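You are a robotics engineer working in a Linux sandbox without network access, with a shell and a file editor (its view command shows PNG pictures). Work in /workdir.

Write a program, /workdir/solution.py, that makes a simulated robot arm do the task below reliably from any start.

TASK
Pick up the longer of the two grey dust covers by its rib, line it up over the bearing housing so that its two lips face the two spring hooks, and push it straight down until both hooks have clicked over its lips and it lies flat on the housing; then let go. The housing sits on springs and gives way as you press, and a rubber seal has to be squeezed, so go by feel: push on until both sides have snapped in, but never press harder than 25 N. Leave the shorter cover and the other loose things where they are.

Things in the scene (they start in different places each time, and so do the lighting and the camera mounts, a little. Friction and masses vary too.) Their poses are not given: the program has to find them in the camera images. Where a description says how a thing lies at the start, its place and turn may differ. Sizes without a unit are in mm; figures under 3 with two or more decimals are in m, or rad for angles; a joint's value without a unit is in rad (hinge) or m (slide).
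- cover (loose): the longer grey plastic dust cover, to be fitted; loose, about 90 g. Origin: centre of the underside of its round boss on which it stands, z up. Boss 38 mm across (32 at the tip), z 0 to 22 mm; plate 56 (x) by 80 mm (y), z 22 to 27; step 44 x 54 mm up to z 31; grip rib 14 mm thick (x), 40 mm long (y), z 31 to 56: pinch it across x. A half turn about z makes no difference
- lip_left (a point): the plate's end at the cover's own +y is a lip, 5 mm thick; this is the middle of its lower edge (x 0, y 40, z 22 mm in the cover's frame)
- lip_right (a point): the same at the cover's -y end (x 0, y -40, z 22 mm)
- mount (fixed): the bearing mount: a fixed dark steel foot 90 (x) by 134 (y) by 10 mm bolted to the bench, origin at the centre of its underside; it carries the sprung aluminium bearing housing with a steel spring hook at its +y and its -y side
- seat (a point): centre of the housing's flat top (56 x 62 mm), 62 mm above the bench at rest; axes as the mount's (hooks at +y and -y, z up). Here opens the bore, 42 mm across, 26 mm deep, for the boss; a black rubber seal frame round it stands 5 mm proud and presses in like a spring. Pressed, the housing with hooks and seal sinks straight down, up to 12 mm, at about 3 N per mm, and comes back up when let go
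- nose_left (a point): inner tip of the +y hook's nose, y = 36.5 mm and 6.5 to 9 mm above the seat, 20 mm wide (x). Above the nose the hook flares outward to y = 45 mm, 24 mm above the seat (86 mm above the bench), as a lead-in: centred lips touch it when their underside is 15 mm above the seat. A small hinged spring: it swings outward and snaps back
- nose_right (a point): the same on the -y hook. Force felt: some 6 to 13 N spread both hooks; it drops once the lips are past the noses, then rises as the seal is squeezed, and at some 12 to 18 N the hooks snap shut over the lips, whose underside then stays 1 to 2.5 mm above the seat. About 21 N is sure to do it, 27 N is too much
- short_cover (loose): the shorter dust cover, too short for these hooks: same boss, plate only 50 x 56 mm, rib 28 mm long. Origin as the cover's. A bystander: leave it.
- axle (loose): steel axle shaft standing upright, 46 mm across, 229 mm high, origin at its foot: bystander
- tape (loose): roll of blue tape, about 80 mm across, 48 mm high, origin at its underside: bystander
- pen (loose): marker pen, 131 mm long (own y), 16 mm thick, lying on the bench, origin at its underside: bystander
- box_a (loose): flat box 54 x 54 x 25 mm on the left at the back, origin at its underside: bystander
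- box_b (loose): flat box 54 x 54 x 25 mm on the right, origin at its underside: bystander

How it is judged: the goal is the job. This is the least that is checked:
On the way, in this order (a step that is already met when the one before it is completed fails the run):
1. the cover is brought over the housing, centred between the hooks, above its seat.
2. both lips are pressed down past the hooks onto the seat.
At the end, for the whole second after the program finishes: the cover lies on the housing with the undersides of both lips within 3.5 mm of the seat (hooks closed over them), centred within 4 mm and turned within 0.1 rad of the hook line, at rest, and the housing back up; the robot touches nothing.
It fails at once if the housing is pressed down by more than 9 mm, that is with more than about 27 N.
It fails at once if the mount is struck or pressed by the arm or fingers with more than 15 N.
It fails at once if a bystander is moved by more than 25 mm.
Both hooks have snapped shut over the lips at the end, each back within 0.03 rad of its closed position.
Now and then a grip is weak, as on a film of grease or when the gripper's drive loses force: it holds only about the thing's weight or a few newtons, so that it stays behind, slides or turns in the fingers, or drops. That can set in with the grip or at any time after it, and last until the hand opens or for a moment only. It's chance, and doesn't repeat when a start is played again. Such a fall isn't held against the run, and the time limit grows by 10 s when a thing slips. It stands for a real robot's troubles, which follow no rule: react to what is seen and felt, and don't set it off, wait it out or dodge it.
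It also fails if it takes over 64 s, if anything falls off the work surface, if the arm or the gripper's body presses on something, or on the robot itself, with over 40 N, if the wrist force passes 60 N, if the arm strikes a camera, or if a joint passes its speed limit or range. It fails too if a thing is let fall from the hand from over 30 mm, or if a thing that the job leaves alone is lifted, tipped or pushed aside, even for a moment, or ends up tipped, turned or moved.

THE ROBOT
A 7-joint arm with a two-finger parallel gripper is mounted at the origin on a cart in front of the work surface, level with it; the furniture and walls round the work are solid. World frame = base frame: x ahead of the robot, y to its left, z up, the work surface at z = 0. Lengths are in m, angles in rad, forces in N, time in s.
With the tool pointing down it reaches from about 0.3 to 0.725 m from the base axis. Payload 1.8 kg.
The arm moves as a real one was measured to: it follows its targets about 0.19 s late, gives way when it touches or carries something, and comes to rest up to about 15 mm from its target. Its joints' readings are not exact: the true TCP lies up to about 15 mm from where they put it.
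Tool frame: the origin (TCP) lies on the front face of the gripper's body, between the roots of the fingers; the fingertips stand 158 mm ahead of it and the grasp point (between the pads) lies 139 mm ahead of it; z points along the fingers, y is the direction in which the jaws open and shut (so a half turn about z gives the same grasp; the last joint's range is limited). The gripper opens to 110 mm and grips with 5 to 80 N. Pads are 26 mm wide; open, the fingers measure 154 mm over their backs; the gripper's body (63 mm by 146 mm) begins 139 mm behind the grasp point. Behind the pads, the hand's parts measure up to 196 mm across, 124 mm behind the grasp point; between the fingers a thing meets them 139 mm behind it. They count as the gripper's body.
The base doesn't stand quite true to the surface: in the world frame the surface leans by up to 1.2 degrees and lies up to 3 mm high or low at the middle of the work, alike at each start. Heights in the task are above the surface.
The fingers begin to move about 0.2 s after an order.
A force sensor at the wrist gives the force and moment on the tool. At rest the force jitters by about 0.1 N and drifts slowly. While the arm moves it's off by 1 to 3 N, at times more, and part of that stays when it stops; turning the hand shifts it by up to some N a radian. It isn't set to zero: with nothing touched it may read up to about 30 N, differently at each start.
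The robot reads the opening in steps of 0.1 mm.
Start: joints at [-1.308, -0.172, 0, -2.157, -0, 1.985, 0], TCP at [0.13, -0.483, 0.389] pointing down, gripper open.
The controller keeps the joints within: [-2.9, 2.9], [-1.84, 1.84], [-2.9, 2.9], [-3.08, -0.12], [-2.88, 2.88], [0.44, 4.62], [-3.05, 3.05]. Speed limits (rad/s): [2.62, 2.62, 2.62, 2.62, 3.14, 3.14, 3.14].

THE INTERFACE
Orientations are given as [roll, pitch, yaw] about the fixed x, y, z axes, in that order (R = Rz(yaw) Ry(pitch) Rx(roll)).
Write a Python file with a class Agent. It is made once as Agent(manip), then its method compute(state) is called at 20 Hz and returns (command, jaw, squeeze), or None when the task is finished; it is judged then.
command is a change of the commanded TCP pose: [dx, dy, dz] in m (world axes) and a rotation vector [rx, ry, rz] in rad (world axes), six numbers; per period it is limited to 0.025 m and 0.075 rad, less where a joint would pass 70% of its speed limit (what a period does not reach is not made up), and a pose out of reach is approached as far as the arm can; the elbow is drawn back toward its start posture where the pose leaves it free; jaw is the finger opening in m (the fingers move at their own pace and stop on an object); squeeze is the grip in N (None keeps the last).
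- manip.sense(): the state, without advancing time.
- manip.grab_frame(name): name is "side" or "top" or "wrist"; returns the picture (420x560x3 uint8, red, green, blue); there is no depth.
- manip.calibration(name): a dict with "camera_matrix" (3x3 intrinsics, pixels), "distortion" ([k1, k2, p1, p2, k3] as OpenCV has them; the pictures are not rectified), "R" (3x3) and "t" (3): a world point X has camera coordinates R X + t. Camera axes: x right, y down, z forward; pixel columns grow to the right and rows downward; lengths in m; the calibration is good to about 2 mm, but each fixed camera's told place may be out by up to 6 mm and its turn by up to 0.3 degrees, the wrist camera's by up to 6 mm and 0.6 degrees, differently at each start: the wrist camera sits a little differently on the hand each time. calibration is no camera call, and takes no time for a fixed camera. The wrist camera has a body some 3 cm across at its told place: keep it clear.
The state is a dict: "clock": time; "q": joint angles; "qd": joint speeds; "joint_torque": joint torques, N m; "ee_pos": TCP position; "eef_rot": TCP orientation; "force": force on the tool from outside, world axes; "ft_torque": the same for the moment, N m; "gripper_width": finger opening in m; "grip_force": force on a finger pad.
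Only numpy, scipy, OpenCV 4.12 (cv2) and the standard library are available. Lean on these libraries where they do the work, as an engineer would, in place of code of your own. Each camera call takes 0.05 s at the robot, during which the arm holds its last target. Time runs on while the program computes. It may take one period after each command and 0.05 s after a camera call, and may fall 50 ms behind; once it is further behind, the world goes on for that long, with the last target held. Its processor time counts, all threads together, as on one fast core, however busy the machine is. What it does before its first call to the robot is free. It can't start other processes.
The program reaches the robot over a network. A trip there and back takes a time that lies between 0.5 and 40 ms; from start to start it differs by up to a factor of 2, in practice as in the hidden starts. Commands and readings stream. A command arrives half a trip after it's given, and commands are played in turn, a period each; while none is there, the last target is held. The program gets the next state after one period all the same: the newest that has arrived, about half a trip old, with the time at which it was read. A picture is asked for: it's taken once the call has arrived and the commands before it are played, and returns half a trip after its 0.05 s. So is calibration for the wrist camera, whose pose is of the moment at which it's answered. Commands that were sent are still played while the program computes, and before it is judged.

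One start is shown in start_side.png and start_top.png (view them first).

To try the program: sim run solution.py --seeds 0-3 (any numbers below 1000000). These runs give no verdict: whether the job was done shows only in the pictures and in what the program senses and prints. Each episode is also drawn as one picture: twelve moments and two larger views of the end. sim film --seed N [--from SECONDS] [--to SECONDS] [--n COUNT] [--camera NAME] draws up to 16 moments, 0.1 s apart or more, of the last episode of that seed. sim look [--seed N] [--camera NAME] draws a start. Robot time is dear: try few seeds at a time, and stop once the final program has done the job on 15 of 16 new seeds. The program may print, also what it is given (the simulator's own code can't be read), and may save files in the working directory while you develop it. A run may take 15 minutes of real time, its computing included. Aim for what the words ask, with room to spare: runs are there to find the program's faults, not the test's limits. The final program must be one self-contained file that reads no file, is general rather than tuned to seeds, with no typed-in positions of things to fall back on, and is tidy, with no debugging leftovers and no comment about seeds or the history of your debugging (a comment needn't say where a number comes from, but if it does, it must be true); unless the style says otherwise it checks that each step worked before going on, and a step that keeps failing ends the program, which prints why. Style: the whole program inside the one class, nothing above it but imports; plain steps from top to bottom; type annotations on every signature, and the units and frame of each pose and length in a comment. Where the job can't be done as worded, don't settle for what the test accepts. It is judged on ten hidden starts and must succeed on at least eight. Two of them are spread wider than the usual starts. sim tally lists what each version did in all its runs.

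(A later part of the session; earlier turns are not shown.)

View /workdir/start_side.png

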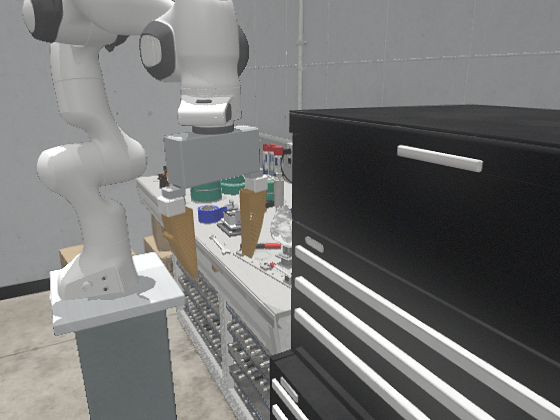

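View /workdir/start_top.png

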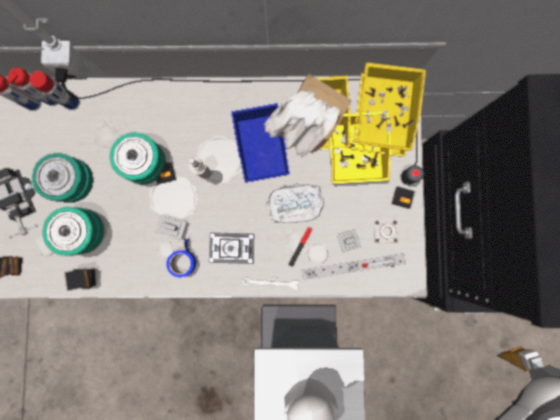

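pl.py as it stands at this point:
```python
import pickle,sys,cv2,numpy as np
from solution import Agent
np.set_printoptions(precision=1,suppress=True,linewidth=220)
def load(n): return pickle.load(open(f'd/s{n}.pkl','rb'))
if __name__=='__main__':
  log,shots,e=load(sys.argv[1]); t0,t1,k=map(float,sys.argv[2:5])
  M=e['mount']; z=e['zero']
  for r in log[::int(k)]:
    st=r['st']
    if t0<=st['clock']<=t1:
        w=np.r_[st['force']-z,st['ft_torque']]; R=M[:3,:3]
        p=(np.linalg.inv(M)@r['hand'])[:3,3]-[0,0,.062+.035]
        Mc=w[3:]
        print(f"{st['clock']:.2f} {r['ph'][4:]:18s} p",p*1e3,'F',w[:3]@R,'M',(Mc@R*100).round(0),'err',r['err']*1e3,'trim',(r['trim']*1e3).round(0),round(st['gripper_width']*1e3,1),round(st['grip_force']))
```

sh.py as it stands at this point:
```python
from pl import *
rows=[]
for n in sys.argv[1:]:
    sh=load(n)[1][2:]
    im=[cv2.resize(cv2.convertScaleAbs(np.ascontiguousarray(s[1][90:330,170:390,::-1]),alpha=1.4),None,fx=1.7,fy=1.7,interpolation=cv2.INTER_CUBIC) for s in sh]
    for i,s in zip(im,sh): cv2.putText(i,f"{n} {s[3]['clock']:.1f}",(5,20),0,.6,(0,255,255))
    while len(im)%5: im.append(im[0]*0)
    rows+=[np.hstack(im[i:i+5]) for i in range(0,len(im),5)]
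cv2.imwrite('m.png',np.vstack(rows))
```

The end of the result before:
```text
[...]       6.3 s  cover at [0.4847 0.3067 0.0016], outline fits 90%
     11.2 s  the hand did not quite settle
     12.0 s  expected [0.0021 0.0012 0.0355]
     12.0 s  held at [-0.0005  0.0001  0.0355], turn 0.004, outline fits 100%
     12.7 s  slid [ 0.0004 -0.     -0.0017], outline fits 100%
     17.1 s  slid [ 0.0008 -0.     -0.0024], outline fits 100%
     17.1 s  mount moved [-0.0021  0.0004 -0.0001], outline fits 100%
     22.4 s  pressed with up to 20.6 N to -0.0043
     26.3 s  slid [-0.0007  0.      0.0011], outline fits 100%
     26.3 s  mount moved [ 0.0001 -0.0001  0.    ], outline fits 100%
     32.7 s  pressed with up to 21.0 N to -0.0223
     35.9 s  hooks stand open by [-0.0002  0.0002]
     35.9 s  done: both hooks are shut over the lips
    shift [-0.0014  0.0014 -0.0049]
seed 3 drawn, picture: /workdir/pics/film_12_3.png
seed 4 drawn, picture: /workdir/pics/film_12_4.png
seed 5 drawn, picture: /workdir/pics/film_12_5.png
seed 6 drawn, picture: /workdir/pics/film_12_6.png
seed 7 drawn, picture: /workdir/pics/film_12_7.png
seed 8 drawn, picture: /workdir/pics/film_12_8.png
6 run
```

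```bash
cd /workdir; python3 pl.py 8 9 12 3 | cut -c1-200 | sed 's/ F .*err/ err/'; python3 pl.py 8 14 33 5; python3 pl.py 3 14 17.3 2| sed 's/ F .*err/ err/'; python3 sh.py 4 8
```

View /workdir/m.png

```text
9.08 pick_up/settle     p [-97.5  12.6 -58.1] err [-0.2 -0.2 -0.   1.   0.6  0.9] trim [ 3.  5.  0. 19. -9. -7.] 46.0 0
9.23 pick_up/settle     p [-96.    7.1 -58.5] err [-3.2  4.6 -0.   2.   1.4 11.4] trim [ 1.  7.  0. 20. -8. -1.] 46.0 0
9.38 pick_up/settle     p [-97.   11.  -58.4] err [-1.2  1.2 -0.   1.   1.3  5.9] trim [-0.  9.  0. 21. -7.  5.] 46.0 0
9.53 pick_up/settle     p [-99.   17.4 -58.2] err [ 2.6 -4.4 -0.  -0.7 -0.1 -2.4] trim [ 1.  7.  0. 21. -7.  5.] 46.0 0
9.68 pick_up/settle     p [-98.6  15.4 -58.5] err [ 1.6 -2.6 -0.  -0.3 -0.4  1.7] trim [ 2.  4.  0. 21. -7.  5.] 46.0 0
9.83 pick_up/settle     p [-96.6   8.7 -58.9] err [-2.2  3.3 -0.   1.4  0.6  5.1] trim [ 1.  5.  0. 21. -7.  8.] 46.0 0
9.98 pick_up/settle     p [-96.5   8.9 -58.9] err [-2.2  3.1 -0.   0.6  0.4  2.2] trim [-0.  8.  0. 22. -7. 10.] 46.0 0
10.13 pick_up/settle     p [-98.3  14.8 -58.7] err [ 1.2 -2.1 -0.  -0.9 -0.6 -5.8] trim [-0.  8.  0. 22. -7.  8.] 46.0 0
10.28 pick_up/settle     p [-99.   16.6 -58.8] err [ 2.3 -3.6 -0.  -1.3 -1.3 -6.9] trim [ 1.  5.  0. 21. -8.  3.] 46.0 0
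10.43 pick_up/settle     p [-97.4  11.2 -59.1] err [-0.7  1.1  0.   0.4 -0.1  2.3] trim [ 2.  5.  0. 21. -8.  2.] 46.0 0
10.58 pick_up/settle     p [-96.5   8.5 -59.2] err [-2.3  3.4  0.   1.2  0.9  6.6] trim [ 0.  7.  0. 22. -8.  7.] 46.0 0
10.73 pick_up/settle     p [-97.6  12.4 -59.1] err [-0.2  0.   0.   0.5  0.6  0.8] trim [-1.  8.  0. 22. -7.  9.] 46.0 0
10.88 pick_up/settle     p [-98.9  16.2 -59. ] err [ 2.1 -3.3  0.  -0.8 -0.5 -3.5] trim [ 0.  6.  0. 22. -7.  7.] 46.0 0
11.03 pick_up/settle     p [-98.2  13.6 -59.2] err [ 0.7 -1.   0.  -0.3 -0.4  1.6] trim [ 1.  5.  0. 21. -8.  6.] 46.0 0
11.18 pick_up/settle     p [-96.9   9.5 -59.4] err [-1.7  2.6  0.   1.1  0.6  4. ] trim [ 1.  6.  0. 22. -7.  9.] 46.0 0
11.33 pick_up/close/wait p [-97.2  10.7 -59.3] err [-1.1  1.5  0.   0.5  0.3  1. ] trim [ 1.  6.  0. 22. -7.  9.] 46.0 0
11.48 pick_up/close/wait p [-97.7  12.4 -59.2] err [-0.1  0.1  0.   0.  -0.  -1.1] trim [ 1.  6.  0. 22. -7.  9.] 39.0 43
11.63 pick_up/close/wait p [-96.1  13.9 -56.4] err [-1.1 -2.  -0.  -4.7  4.7 -0.7] trim [ 1.  6.  0. 22. -7.  9.] 11.9 40
11.78 pick_up/close/wait p [-96.1  13.8 -56.4] err [-1.2 -1.8 -0.  -5.   4.7  0.5] trim [ 1.  6.  0. 22. -7.  9.] 11.9 40
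11.93 pick_up/move       p [-96.1  13.8 -56.5] err [-1.2 -1.8 -0.  -4.9  4.7  1. ] trim [ 1.  6.  0. 22. -7.  9.] 11.9 40
14.19 insert/line_up/move p [-10.6  -3.5  47.9] F [ 0.6 -0.2  0.3] M [ 16. -26.   1.] err [ 11.3   6.    0.  -12.5  29.2  40.6] trim [ 1.  6.  0. 22. -7.  9.] 11.9 40
14.44 insert/line_up/settle p [ 0.2 -3.4 37.1] F [-0.1 -0.3 -0.8] M [ 22. -18.   1.] err [ 0.9  2.8  0.  -6.8 20.5  7.1] trim [ 1.  8.  0. 16.  8. 16.] 11.9 40
14.69 insert/line_up/settle p [ 3.1 -0.5 34.5] F [ 0.1 -0.3  0.1] M [ 25. -24.  -1.] err [-1.1 -0.7  0.   0.6 -3.5 -4. ] trim [ 3. 10.  0. 17.  9. 13.] 11.9 40
14.94 insert/line_up/settle p [ 4.6 -0.  34.5] F [-0.2 -0.1 -0.3] M [ 22. -21.  -2.] err [-2.4 -1.6  0.  -0.6 -2.6 -3.7] trim [ 0.  8.  0. 17.  6.  9.] 11.9 40
15.19 insert/line_up/settle p [ 4.2 -0.  34.2] F [-0.5 -0.  -0.3] M [ 22. -18.  -1.] err [-2.  -1.5  0.  -0.2 -3.2 -3.7] trim [-2.  6.  0. 16.  3.  5.] 11.9 40
15.44 insert/line_up/zero_force p [ 2.  -0.2 32.3] F [-0.3  0.  -0.2] M [ 23. -17.   0.] err [-0.1 -0.7  0.   2.  -7.  -4.2] trim [-3.  5.  0. 17. -2.  1.] 11.9 40
15.69 insert/line_up/zero_force p [ 1.1 -0.3 32.1] F [-0.2 -0.2 -0.5] M [ 22. -20.  -0.] err [ 0.8 -0.3  0.   2.3 -7.5 -4.4] trim [-3.  5.  0. 17. -2.  1.] 11.9 40
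15.94 insert/line_up/lower p [ 2.1 -0.2 31.4] F [ 0.1 -0.1  0.2] M [ 23. -17.  -1.] err [ 0.6 -1.3  0.   0.3 -4.1 -4.3] trim [-3.  4.  0. 19. -9. -4.] 11.9 40
16.19 insert/line_up/lower p [ 0.5 -2.  23.7] F [ 0.1 -0.2 -0.8] M [ 22. -15.  -0.] err [ 1.3  1.1  0.  -0.2 -2.1 -2.6] trim [ -2.   4.   0.  18. -11.  -8.] 11.9 40
16.44 insert/line_up/lower p [-0.7 -1.8 19. ] F [-0.6  0.  -0.2] M [ 24. -14.  -1.] err [ 2.5  1.3  0.  -0.9 -1.  -3.5] trim [  1.   6.   0.  18. -13. -11.] 11.9 40
16.69 insert/line_up/lower p [-0.2 -1.  16.8] F [-0.4 -0.   0.1] M [ 23. -16.  -1.] err [ 2.1  0.5  0.  -0.8 -0.1 -1.7] trim [  3.   7.   0.  16. -13. -14.] 11.9 40
16.94 insert/line_up/settle p [ 0.3 -2.1 14. ] F [-0.3 -0.1 -0.3] M [ 22. -15.  -0.] err [ 1.2  1.5  0.   0.2 -0.4  0.2] trim [  5.   8.   0.  16. -14. -14.] 11.9 40
17.25 insert/line_up/settle p [ 0.3 -0.2 13.3] F [-0.4 -0.1 -0.1] M [ 24. -14.   0.] err [-0.4  0.6  0.  -0.3  0.2 -0.8] trim [  6.   9.   0.  16. -14. -15.] 11.9 40
17.50 insert/press       p [ 0.1  1.  13.4] F [-0.5 -0.1 -0.2] M [ 24. -14.  -1.] err [ 0.2 -0.5  0.  -0.3  0.3 -0.2] trim [  6.   8.   0.  16. -13. -16.] 11.9 40
17.75 insert/press       p [ 0.2  0.  12.9] F [-0.6  0.1 -0.5] M [ 22. -15.   0.] err [-0.1  0.4  0.   0.5  0.1  1.2] trim [  6.   8.   0.  16. -13. -15.] 11.9 40
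18.00 insert/press       p [ 0.6  0.4 10.2] F [-0.4 -0.  -0.2] M [ 23. -15.   0.] err [-0.4 -0.1  0.   0.5  0.1  0.8] trim [  6.   9.   0.  17. -13. -14.] 11.9 40
18.25 insert/press       p [1.1 0.9 7.2] F [-0.3 -0.2 -0.3] M [ 25. -14.  -1.] err [-0.7 -0.7  0.   0.4  0.1  0.3] trim [  5.   8.   0.  17. -13. -13.] 11.9 40
18.50 insert/press       p [1.6 0.6 4.8] F [-0.2 -0.1  0.1] M [ 24. -17.  -1.] err [-1.3 -0.5 -0.   0.3  0.6  1. ] trim [  4.   7.   0.  17. -12. -13.] 11.9 40
18.75 insert/press       p [1.6 0.8 3.8] F [-0.7 -0.1  2.3] M [32.  0.  1.] err [-1.1 -0.8 -0.  -0.3  1.4  0.6] trim [  2.   7.   0.  17. -11. -12.] 11.9 40
19.00 insert/press       p [1.6 0.9 3. ] F [-1.1 -0.1  3.8] M [36. 11.  2.] err [-1.  -1.  -0.  -0.9  2.3  0.4] trim [  2.   6.   0.  17. -11. -12.] 11.9 40
19.25 insert/press       p [1.5 1.2 1.8] F [-1.5  0.   5.2] M [40. 23.  4.] err [-0.9 -1.4 -0.  -2.4  3.4  0.5] trim [  2.   6.   0.  17. -11. -12.] 11.9 40
19.50 insert/press       p [1.5 1.4 0.4] F [-1.7 -0.4  7.4] M [35. 40.  5.] err [-0.9 -1.7 -0.  -4.   4.6  0.8] trim [  2.   6.   0.  17. -11. -12.] 11.9 40
19.75 insert/press       p [ 1.4  1.  -0.8] F [-2.4 -0.7  9.7] M [31. 60.  6.] err [-1.  -1.5 -0.  -4.4  5.7  1.2] trim [  2.   6.   0.  17. -11. -12.] 11.9 40
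20.00 insert/press       p [ 1.4  0.5 -2.1] F [-2.9 -1.1 11.8] M [24. 79.  8.] err [-1.5 -1.4 -0.  -4.8  6.8  1.7] trim [  2.   6.   0.  17. -11. -12.] 11.9 41
20.25 insert/press       p [ 1.3  0.  -3.5] F [-3.1 -2.  14.2] M [ 16. 100.   7.] err [-2.3 -1.6 -0.  -5.3  7.9  2.3] trim [  2.   6.   0.  17. -11. -12.] 11.9 41
20.50 insert/press       p [ 1.2 -0.6 -5. ] F [-4.2 -2.2 16.8] M [ 14. 120.   9.] err [-3.2 -2.1 -0.  -5.9  9.   3.3] trim [  2.   6.   0.  17. -10. -12.] 11.9 41
20.75 insert/press       p [ 1.1 -1.  -6.1] F [-4.2 -2.1 18.4] M [ 17. 131.  10.] err [-4.3 -3.  -0.  -6.8  9.5  4.8] trim [  2.   6.   0.  17.  -9. -12.] 11.9 41
21.00 insert/press       p [ 0.9 -1.3 -6.7] F [-4.1 -2.2 19.3] M [ 22. 122.   9.] err [-5.4 -4.  -0.  -8.4 10.5  6. ] trim [  2.   6.   0.  17.  -8. -12.] 11.9 42
21.25 insert/press       p [ 0.8 -1.5 -7. ] F [-3.7 -2.3 19.4] M [ 30. 111.   7.] err [ -6.4  -5.   -0.  -10.   11.7   7.2] trim [  2.   6.   0.  16.  -6. -12.] 11.9 42
21.50 insert/press       p [ 0.7 -1.7 -7.3] F [-3.4 -2.  19.5] M [ 36. 100.   6.] err [ -7.4  -6.   -0.  -10.4  11.8   7.9] trim [  2.   6.   0.  15.  -3. -12.] 11.9 42
21.75 insert/press       p [ 0.6 -1.9 -7.5] F [-3.1 -1.9 19.7] M [41. 91.  5.] err [ -8.2  -6.8  -0.  -10.6  11.7   8.5] trim [  2.   6.   0.  13.  -1. -11.] 11.9 42
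22.00 insert/press       p [ 0.5 -2.  -7.7] F [-2.8 -1.7 20.1] M [50. 81.  5.] err [ -8.9  -7.7  -0.  -10.7  11.6   8.9] trim [  2.   6.   0.  11.   2. -11.] 11.9 42
22.25 insert/press       p [ 0.5 -2.1 -7.8] F [-2.7 -1.7 20.2] M [57. 70.  3.] err [ -9.5  -8.4  -0.  -10.6  11.4   9.1] trim [  2.   6.   0.   9.   4. -10.] 11.9 42
22.50 insert/press       p [ 0.4 -2.2 -7.8] F [-2.4 -1.5 20.2] M [61. 61.  2.] err [-10.1  -9.3  -0.  -10.6  11.4   9.2] trim [ 2.  6.  0.  8.  6. -9.] 11.9 42
22.75 insert/press       p [ 0.7 -2.1 -6.7] F [-3.2 -1.4 17. ] M [63. 91.  5.] err [-11.1  -9.8  -0.  -11.4  12.6   9.3] trim [ 2.  6.  0.  6.  9. -9.] 11.9 42
23.00 insert/press       p [ 0.7 -2.2 -5. ] F [-1.7 -0.  12.8] M [82. 34.  5.] err [-12.2 -10.1  -0.  -12.   13.5   9.4] trim [ 2.  6.  0.  3. 13. -8.] 11.9 42
23.25 insert/press       p [ 0.4 -2.  -3. ] F [0.7 0.5 8.8] M [ 80. -41.  -6.] err [-12.6 -10.1  -0.  -12.2  13.9   9. ] trim [ 2.  6.  0.  0. 16. -7.] 11.9 41
23.50 insert/line_up/move p [-3.6 -2.9 -4. ] F [3.2 1.  1.1] M [  64. -152.   -3.] err [-9.2 -7.7 -0.  -5.5  3.3  9.2] trim [ 2.  6.  0. -0. 17. -7.] 11.9 40
23.75 insert/line_up/move p [-3.2 -2.6 -2.6] F [ 1.6  0.1 -1. ] M [ 37. -87.  -1.] err [-6.8 -4.7  0.  -5.2  2.9  8.9] trim [ 2.  6.  0. -0. 17. -7.] 11.9 40
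24.00 insert/line_up/move p [-3.8 -2.1  8.3] F [-1.5 -0.6 -0.4] M [ 21. -14.  -0.] err [-1.5  0.1  0.   3.6 -9.6  8.3] trim [ 2.  6.  0. -0. 17. -7.] 11.9 40
24.25 insert/line_up/settle p [ 1.4  0.8 24.5] F [-0.4  0.4  0. ] M [ 22. -18.  -1.] err [-2.  -0.6  0.   4.7 -9.4  5.9] trim [ 1.  6.  0.  1. 15. -6.] 11.9 40
24.50 insert/line_up/settle p [ 3.5  2.3 30.1] F [-0.2  0.1  0.1] M [ 25. -21.  -1.] err [-3.1 -2.3  0.   3.1 -6.3  4.4] trim [-2.  4.  0.  5.  7.  0.] 11.9 40
24.75 insert/line_up/settle p [-0.4  1.5 29.4] F [-0.8 -0.1 -0.6] M [ 23. -16.  -1.] err [  0.5  -0.4   0.    5.5 -10.3   4.1] trim [-3.  3.  0. 10. -2.  5.] 11.9 40
25.00 insert/line_up/zero_force p [-1.5  1.3 30.2] F [0.2 0.1 0.3] M [ 23. -17.  -1.] err [ 1.4  0.   0.   2.2 -5.3  3.7] trim [-3.  3.  0. 11. -5.  6.] 11.9 40
25.25 insert/line_up/lower p [-1.4  1.3 30.3] F [0.1 0.1 0. ] M [ 22. -16.  -2.] err [ 1.4  0.   0.   2.2 -5.2  3.7] trim [-2.  3.  0. 12. -8.  8.] 11.9 40
25.50 insert/line_up/lower p [-1.1  1.4 26.4] F [ 0.3  0.6 -0.6] M [ 25. -17.   0.] err [ 1.8 -0.8  0.  -0.6 -1.   2.9] trim [ -0.   2.   0.  13. -11.  12.] 11.9 40
25.75 insert/line_up/lower p [-3.  -0.6 19.4] F [-0.8 -0.3 -0. ] M [ 19. -13.   0.] err [ 2.7  1.9 -0.   0.7 -1.6  1.2] trim [  2.   3.   0.  13. -13.  14.] 11.9 40
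26.00 insert/line_up/settle p [-1.2  0.2 13.7] F [-0.4 -0.2  0.2] M [ 24. -16.   1.] err [ 1.1  0.8 -0.  -0.6  0.1  0.7] trim [  4.   4.   0.  13. -13.  15.] 11.9 40
26.25 insert/line_up/settle p [-1.   0.4 10.7] F [-0.5 -0.2 -0.6] M [ 22. -16.  -2.] err [ 0.8  0.6  0.  -0.3 -0.6  0.5] trim [  6.   5.   0.  13. -14.  16.] 11.9 40
26.56 insert/press       p [-0.6  0.5 10.8] F [-0.3 -0.2 -0.1] M [ 22. -14.  -1.] err [ 0.9 -0.4  0.  -0.7  0.2 -0. ] trim [  6.   5.   0.  12. -14.  16.] 11.9 40
26.81 insert/press       p [-0.6 -0.1 10.3] F [-0.3  0.5  0. ] M [ 22. -15.   0.] err [ 0.8  0.1  0.  -0.1 -0.1 -0.1] trim [  7.   5.   0.  12. -14.  16.] 11.9 40
27.06 insert/press       p [-0.1 -0.3  7.6] F [-0.8 -0.2 -0.1] M [ 24. -15.   1.] err [ 0.2  0.1  0.   0.2 -0.2  0. ] trim [  8.   5.   0.  12. -14.  16.] 11.9 40
27.31 insert/press       p [0.5 0.  4.3] F [-0.1  0.2 -0.5] M [ 22. -15.   0.] err [-0.2 -0.3  0.   0.  -0.2 -0.2] trim [  8.   5.   0.  12. -14.  16.] 11.9 40
27.56 insert/press       p [1.1 0.2 3.5] F [-0.5 -0.1  1.3] M [29. -4.  1.] err [-0.7 -0.7 -0.  -0.7  1.  -0.3] trim [  7.   4.   0.  12. -14.  15.] 11.9 40
27.81 insert/press       p [1.2 0.1 3. ] F [-0.8  0.1  2.3] M [34.  4.  2.] err [-0.7 -0.8 -0.  -0.5  0.8 -0.2] trim [  6.   4.   0.  11. -13.  15.] 11.9 40
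28.06 insert/press       p [1.3 0.2 2.5] F [-1.3 -0.1  3.8] M [39. 17.  3.] err [-0.7 -1.  -0.  -0.8  1.2 -0.5] trim [  6.   3.   0.  11. -13.  15.] 11.9 40
28.31 insert/press       p [1.8 0.4 1.3] F [-1.8 -0.2  5.9] M [48. 37.  6.] err [-1.3 -1.4 -0.  -1.8  2.7 -1.2] trim [  6.   3.   0.  11. -13.  15.] 11.9 40
28.56 insert/press       p [ 1.8  0.6 -0.1] F [-2.2 -0.4  7.8] M [52. 52.  7.] err [-1.6 -1.7 -0.  -2.9  4.3 -1.8] trim [  6.   3.   0.  11. -13.  15.] 11.9 40
28.81 insert/press       p [ 1.7  0.5 -1.3] F [-2.8 -1.1 10.2] M [33. 72.  8.] err [-2.1 -1.8 -0.  -3.6  5.5 -1.7] trim [  6.   3.   0.  11. -13.  15.] 11.9 40
29.06 insert/press       p [ 1.6 -0.  -2.7] F [-3.1 -1.6 12.4] M [27. 91.  8.] err [-2.8 -1.9 -0.  -4.   6.6 -1.4] trim [  6.   3.   0.  11. -13.  15.] 11.9 41
29.31 insert/press       p [ 1.5 -0.6 -4.2] F [-3.6 -1.6 15.2] M [ 24. 113.   8.] err [-3.7 -2.3 -0.  -4.4  7.8 -1.1] trim [  6.   3.   0.  11. -13.  15.] 11.9 41
29.56 insert/press       p [ 1.4 -1.1 -5.6] F [-4.2 -2.2 17.6] M [ 24. 133.   9.] err [-4.8 -2.8 -0.  -4.9  9.  -0.7] trim [  6.   3.   0.  11. -13.  15.] 11.9 41
29.81 insert/press       p [ 1.4 -1.6 -6.7] F [-4.5 -2.2 19.2] M [ 28. 141.   8.] err [-6.2 -3.8 -0.  -5.1  9.8 -0.5] trim [  6.   3.   0.  11. -12.  15.] 11.9 42
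30.06 insert/press       p [ -0.4  -1.6 -14.4] F [0.4 2.  6.5] M [116. -41.   1.] err [-6.1 -4.3 -0.  -5.7 10.  -1.2] trim [  6.   3.   0.  11. -10.  15.] 11.9 40
30.31 insert/press       p [ -0.4  -1.1 -20.7] F [-2.4  0.2 14. ] M [31. 72.  3.] err [-6.4 -4.9 -0.  -6.8 11.3 -2. ] trim [ 6.  3.  0. 11. -8. 15.] 11.9 40
30.56 insert/press       p [ -0.5  -1.1 -20.9] F [-1.5 -0.  14.4] M [29. 53.  1.] err [-6.9 -5.1 -0.  -6.9 11.4 -2. ] trim [ 6.  3.  0. 11. -6. 15.] 11.9 40
30.81 insert/press       p [ -0.6  -1.  -21.6] F [-1.7 -0.3 15.9] M [17. 56.  2.] err [-7.1 -5.2 -0.  -7.4 12.1 -2.1] trim [ 6.  3.  0. 11. -3. 15.] 11.9 40
31.06 insert/press       p [ -0.5  -1.  -22.5] F [-2.1 -0.4 17.2] M [24. 58.  2.] err [-7.5 -5.5 -0.  -7.9 12.8 -2.7] trim [ 6.  3.  0. 11.  0. 15.] 12.8 18
31.31 insert/press       p [ -0.5  -1.  -23.2] F [-2.5 -0.5 18.5] M [28. 63.  1.] err [-8.1 -5.7 -0.  -7.7 12.5 -3.2] trim [ 6.  3.  0. 11.  3. 15.] 12.8 18
31.56 insert/press       p [ -0.5  -1.  -23.8] F [-2.2 -0.3 19.5] M [33. 60.  1.] err [-8.7 -5.9 -0.  -7.5 12.2 -3.8] trim [ 6.  3.  0. 11.  6. 15.] 12.8 18
31.81 insert/press       p [ -0.6  -1.  -24.1] F [-1.9 -0.1 19.7] M [37. 57.  1.] err [-9.3 -6.  -0.  -7.4 12.  -4.2] trim [ 6.  3.  0. 11.  9. 15.] 12.8 18
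32.06 insert/press       p [ -0.6  -1.  -24.3] F [-1.9 -0.1 20.3] M [41. 53.  0.] err [-9.9 -6.  -0.  -7.3 11.8 -4.7] trim [ 6.  3.  0. 11. 12. 15.] 12.8 18
32.31 insert/press       p [ -0.6  -1.  -24.6] F [-1.8 -0.1 20.5] M [43. 47. -1.] err [-10.4  -6.   -0.   -7.2  11.7  -5.1] trim [ 6.  3.  0. 11. 14. 15.] 12.8 18
32.56 insert/press       p [ -0.7  -1.  -24.7] F [-2.   0.1 20.6] M [45. 40.  0.] err [-10.9  -6.   -0.   -7.4  11.3  -5.4] trim [ 6.  3.  0. 11. 16. 15.] 12.8 18
32.81 insert/press       p [ -0.7  -1.  -24.8] F [-1.8 -0.2 20.8] M [43. 34.  0.] err [-11.4  -6.   -0.   -8.   10.9  -5.5] trim [ 6.  3.  0. 11. 19. 15.] 12.8 18
14.07 carry/move         p [-10.3 -32.9  44.5] err [  6.6  11.6   0.   -4.7  13.6 -70.6] trim [  4.  -0.   0.  -7. -12.  -9.] 11.9 40
14.17 carry/move         p [ -7.1 -19.   44.5] err [  6.1   8.4   0.   -5.9  12.5 -57.9] trim [  4.  -0.   0.  -7. -12.  -9.] 11.9 40
14.27 insert/line_up/move p [-4.5 -8.3 44.4] err [  5.5   4.4   0.   -7.4  11.4 -43.2] trim [  4.  -0.   0.  -7. -12.  -9.] 11.9 40
14.37 insert/line_up/move p [-2.6 -1.5 44. ] err [  4.4  -0.    0.   -8.8  10.5 -26.1] trim [  4.  -0.   0.  -7. -12.  -9.] 11.9 40
14.47 insert/line_up/move p [-1.2  0.7 43. ] err [  3.3  -2.4   0.   -9.3  10.  -12.8] trim [  4.  -0.   0.  -7. -12.  -9.] 11.9 40
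14.57 insert/line_up/settle p [-1.4 -0.6 40.1] err [ 3.5 -1.2 -0.  -7.4  6.2 -5.9] trim [  5.  -1.   0. -11.  -8. -13.] 11.9 40
14.67 insert/line_up/settle p [-1.3 -3.  36.5] err [ 3.1  1.3  0.  -3.8  1.6  0.3] trim [  7.  -1.   0. -13.  -7. -13.] 11.9 40
14.77 insert/line_up/settle p [ 1.4 -4.7 34.2] err [ 0.2  2.8  0.  -0.5  0.4  4.5] trim [  7.   1.   0. -14.  -7. -12.] 11.9 40
14.87 insert/line_up/settle p [ 4.1 -3.9 33.1] err [-2.4  1.8  0.  -0.3  1.1  4.1] trim [  7.   2.   0. -14.  -7. -10.] 11.9 40
14.97 insert/line_up/settle p [ 4.4 -1.7 32.7] err [-2.6 -0.4  0.   0.1  1.3  0.9] trim [  5.   2.   0. -14.  -6.  -9.] 11.9 40
15.07 insert/line_up/settle p [ 3.8  0.4 32.8] err [-1.8 -2.4  0.   1.   1.3 -2.8] trim [  4.   1.   0. -14.  -5. -10.] 11.9 40
15.17 insert/line_up/settle p [ 3.6  0.8 32.7] err [-1.6 -2.8  0.   2.1  1.6 -3.5] trim [  4.  -1.   0. -13.  -5. -11.] 11.9 40
15.27 insert/line_up/settle p [ 4.1 -1.2 32.5] err [-2.3 -0.9  0.   3.5  1.9 -0.6] trim [  3.  -1.   0. -11.  -4. -12.] 11.9 40
15.37 insert/line_up/settle p [ 4.9 -4.1 32.3] err [-3.3  2.   0.   4.8  2.3  4. ] trim [  1.  -1.   0.  -9.  -3. -11.] 11.9 40
15.47 insert/line_up/settle p [ 5.3 -5.6 32.2] err [-3.8  3.4  0.   5.7  2.5  6.2] trim [-0.  1.  0. -7. -2. -8.] 11.9 40
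15.57 insert/line_up/settle p [ 5.  -4.3 32.2] err [-3.4  2.2  0.   6.2  2.6  3.8] trim [-2.  2.  0. -4. -1. -6.] 11.9 40
15.67 insert/line_up/settle p [ 4.1 -1.4 32.3] err [-2.3 -0.6  0.   6.4  2.7 -1.2] trim [-3.  2.  0. -1.  0. -6.] 11.9 40
15.77 insert/line_up/settle p [ 3.3  0.4 32.1] err [-1.4 -2.3  0.   7.   2.3 -4.4] trim [-4.  1.  0.  2.  2. -8.] 11.9 40
15.87 insert/line_up/settle p [ 2.9 -0.4 31.5] err [-1.  -1.5  0.   6.6  0.8 -1.4] trim [-4.  0.  0.  5.  2. -9.] 11.9 40
15.97 insert/line_up/settle p [ 3.  -3.2 30.8] err [-1.3  1.3  0.   5.6 -1.2  6. ] trim [-5.  1.  0.  7.  2. -7.] 11.9 40
16.07 insert/line_up/settle p [ 3.  -5.7 30.3] err [-1.6  3.8  0.   5.1 -2.4 11.7] trim [-5.  2.  0. 10.  1. -2.] 11.9 40
16.17 insert/line_up/settle p [ 2.3 -5.4 30.3] err [-0.9  3.5  0.   4.9 -3.1 11.5] trim [-6.  4.  0. 12. -0.  3.] 11.9 40
16.27 insert/line_up/settle p [ 1.  -2.3 30.6] err [ 0.7  0.6  0.   4.  -3.5  6.1] trim [-6.  4.  0. 14. -2.  7.] 11.9 40
16.37 insert/line_up/settle p [-0.3  1.  31.1] err [ 2.2 -2.6  0.   3.  -3.7  1. ] trim [-5.  4.  0. 15. -4.  7.] 11.9 40
16.47 insert/line_up/settle p [-0.6  1.5 31.5] err [ 2.6 -3.1  0.   2.5 -3.6 -0.2] trim [-4.  2.  0. 17. -5.  7.] 11.9 40
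16.57 insert/line_up/settle p [ 0.3 -1.5 31.5] err [ 1.5 -0.2  0.   2.9 -3.4  1.6] trim [-3.  2.  0. 18. -7.  8.] 11.9 40
16.67 insert/line_up/settle p [ 1.4 -5.5 31.4] err [ 0.   3.7  0.   3.4 -3.4  3.5] trim [-3.  3.  0. 19. -8.  9.] 11.9 40
16.77 insert/line_up/settle p [ 1.8 -6.8 31.3] err [-0.4  5.   0.   3.  -3.8  3.6] trim [ -3.   5.   0.  21. -10.  11.] 11.9 40
16.87 insert/line_up/settle p [ 1.2 -4.4 31.4] err [ 0.3  2.6  0.   1.8 -3.9  0.7] trim [ -3.   7.   0.  22. -12.  12.] 11.9 40
16.97 insert/line_up/settle p [ 0.5 -0.  31.7] err [ 1.4 -1.7  0.   0.2 -2.9 -5.4] trim [ -2.   6.   0.  22. -13.  10.] 11.9 40
17.07 insert/line_up/zero_force p [ 0.2  2.7 31.9] err [ 2.  -4.4  0.  -0.6 -1.8 -9.3] trim [ -2.   6.   0.  22. -13.  10.] 11.9 40
17.17 insert/line_up/zero_force p [ 0.5  1.8 31.9] err [ 1.6 -3.5  0.  -0.2 -1.5 -7.8] trim [ -2.   6.   0.  22. -13.  10.] 11.9 40
17.27 insert/line_up/zero_force p [ 1.   0.1 31.8] err [ 0.9 -1.9  0.   0.4 -1.3 -5.1] trim [ -2.   6.   0.  22. -13.  10.] 11.9 40
```

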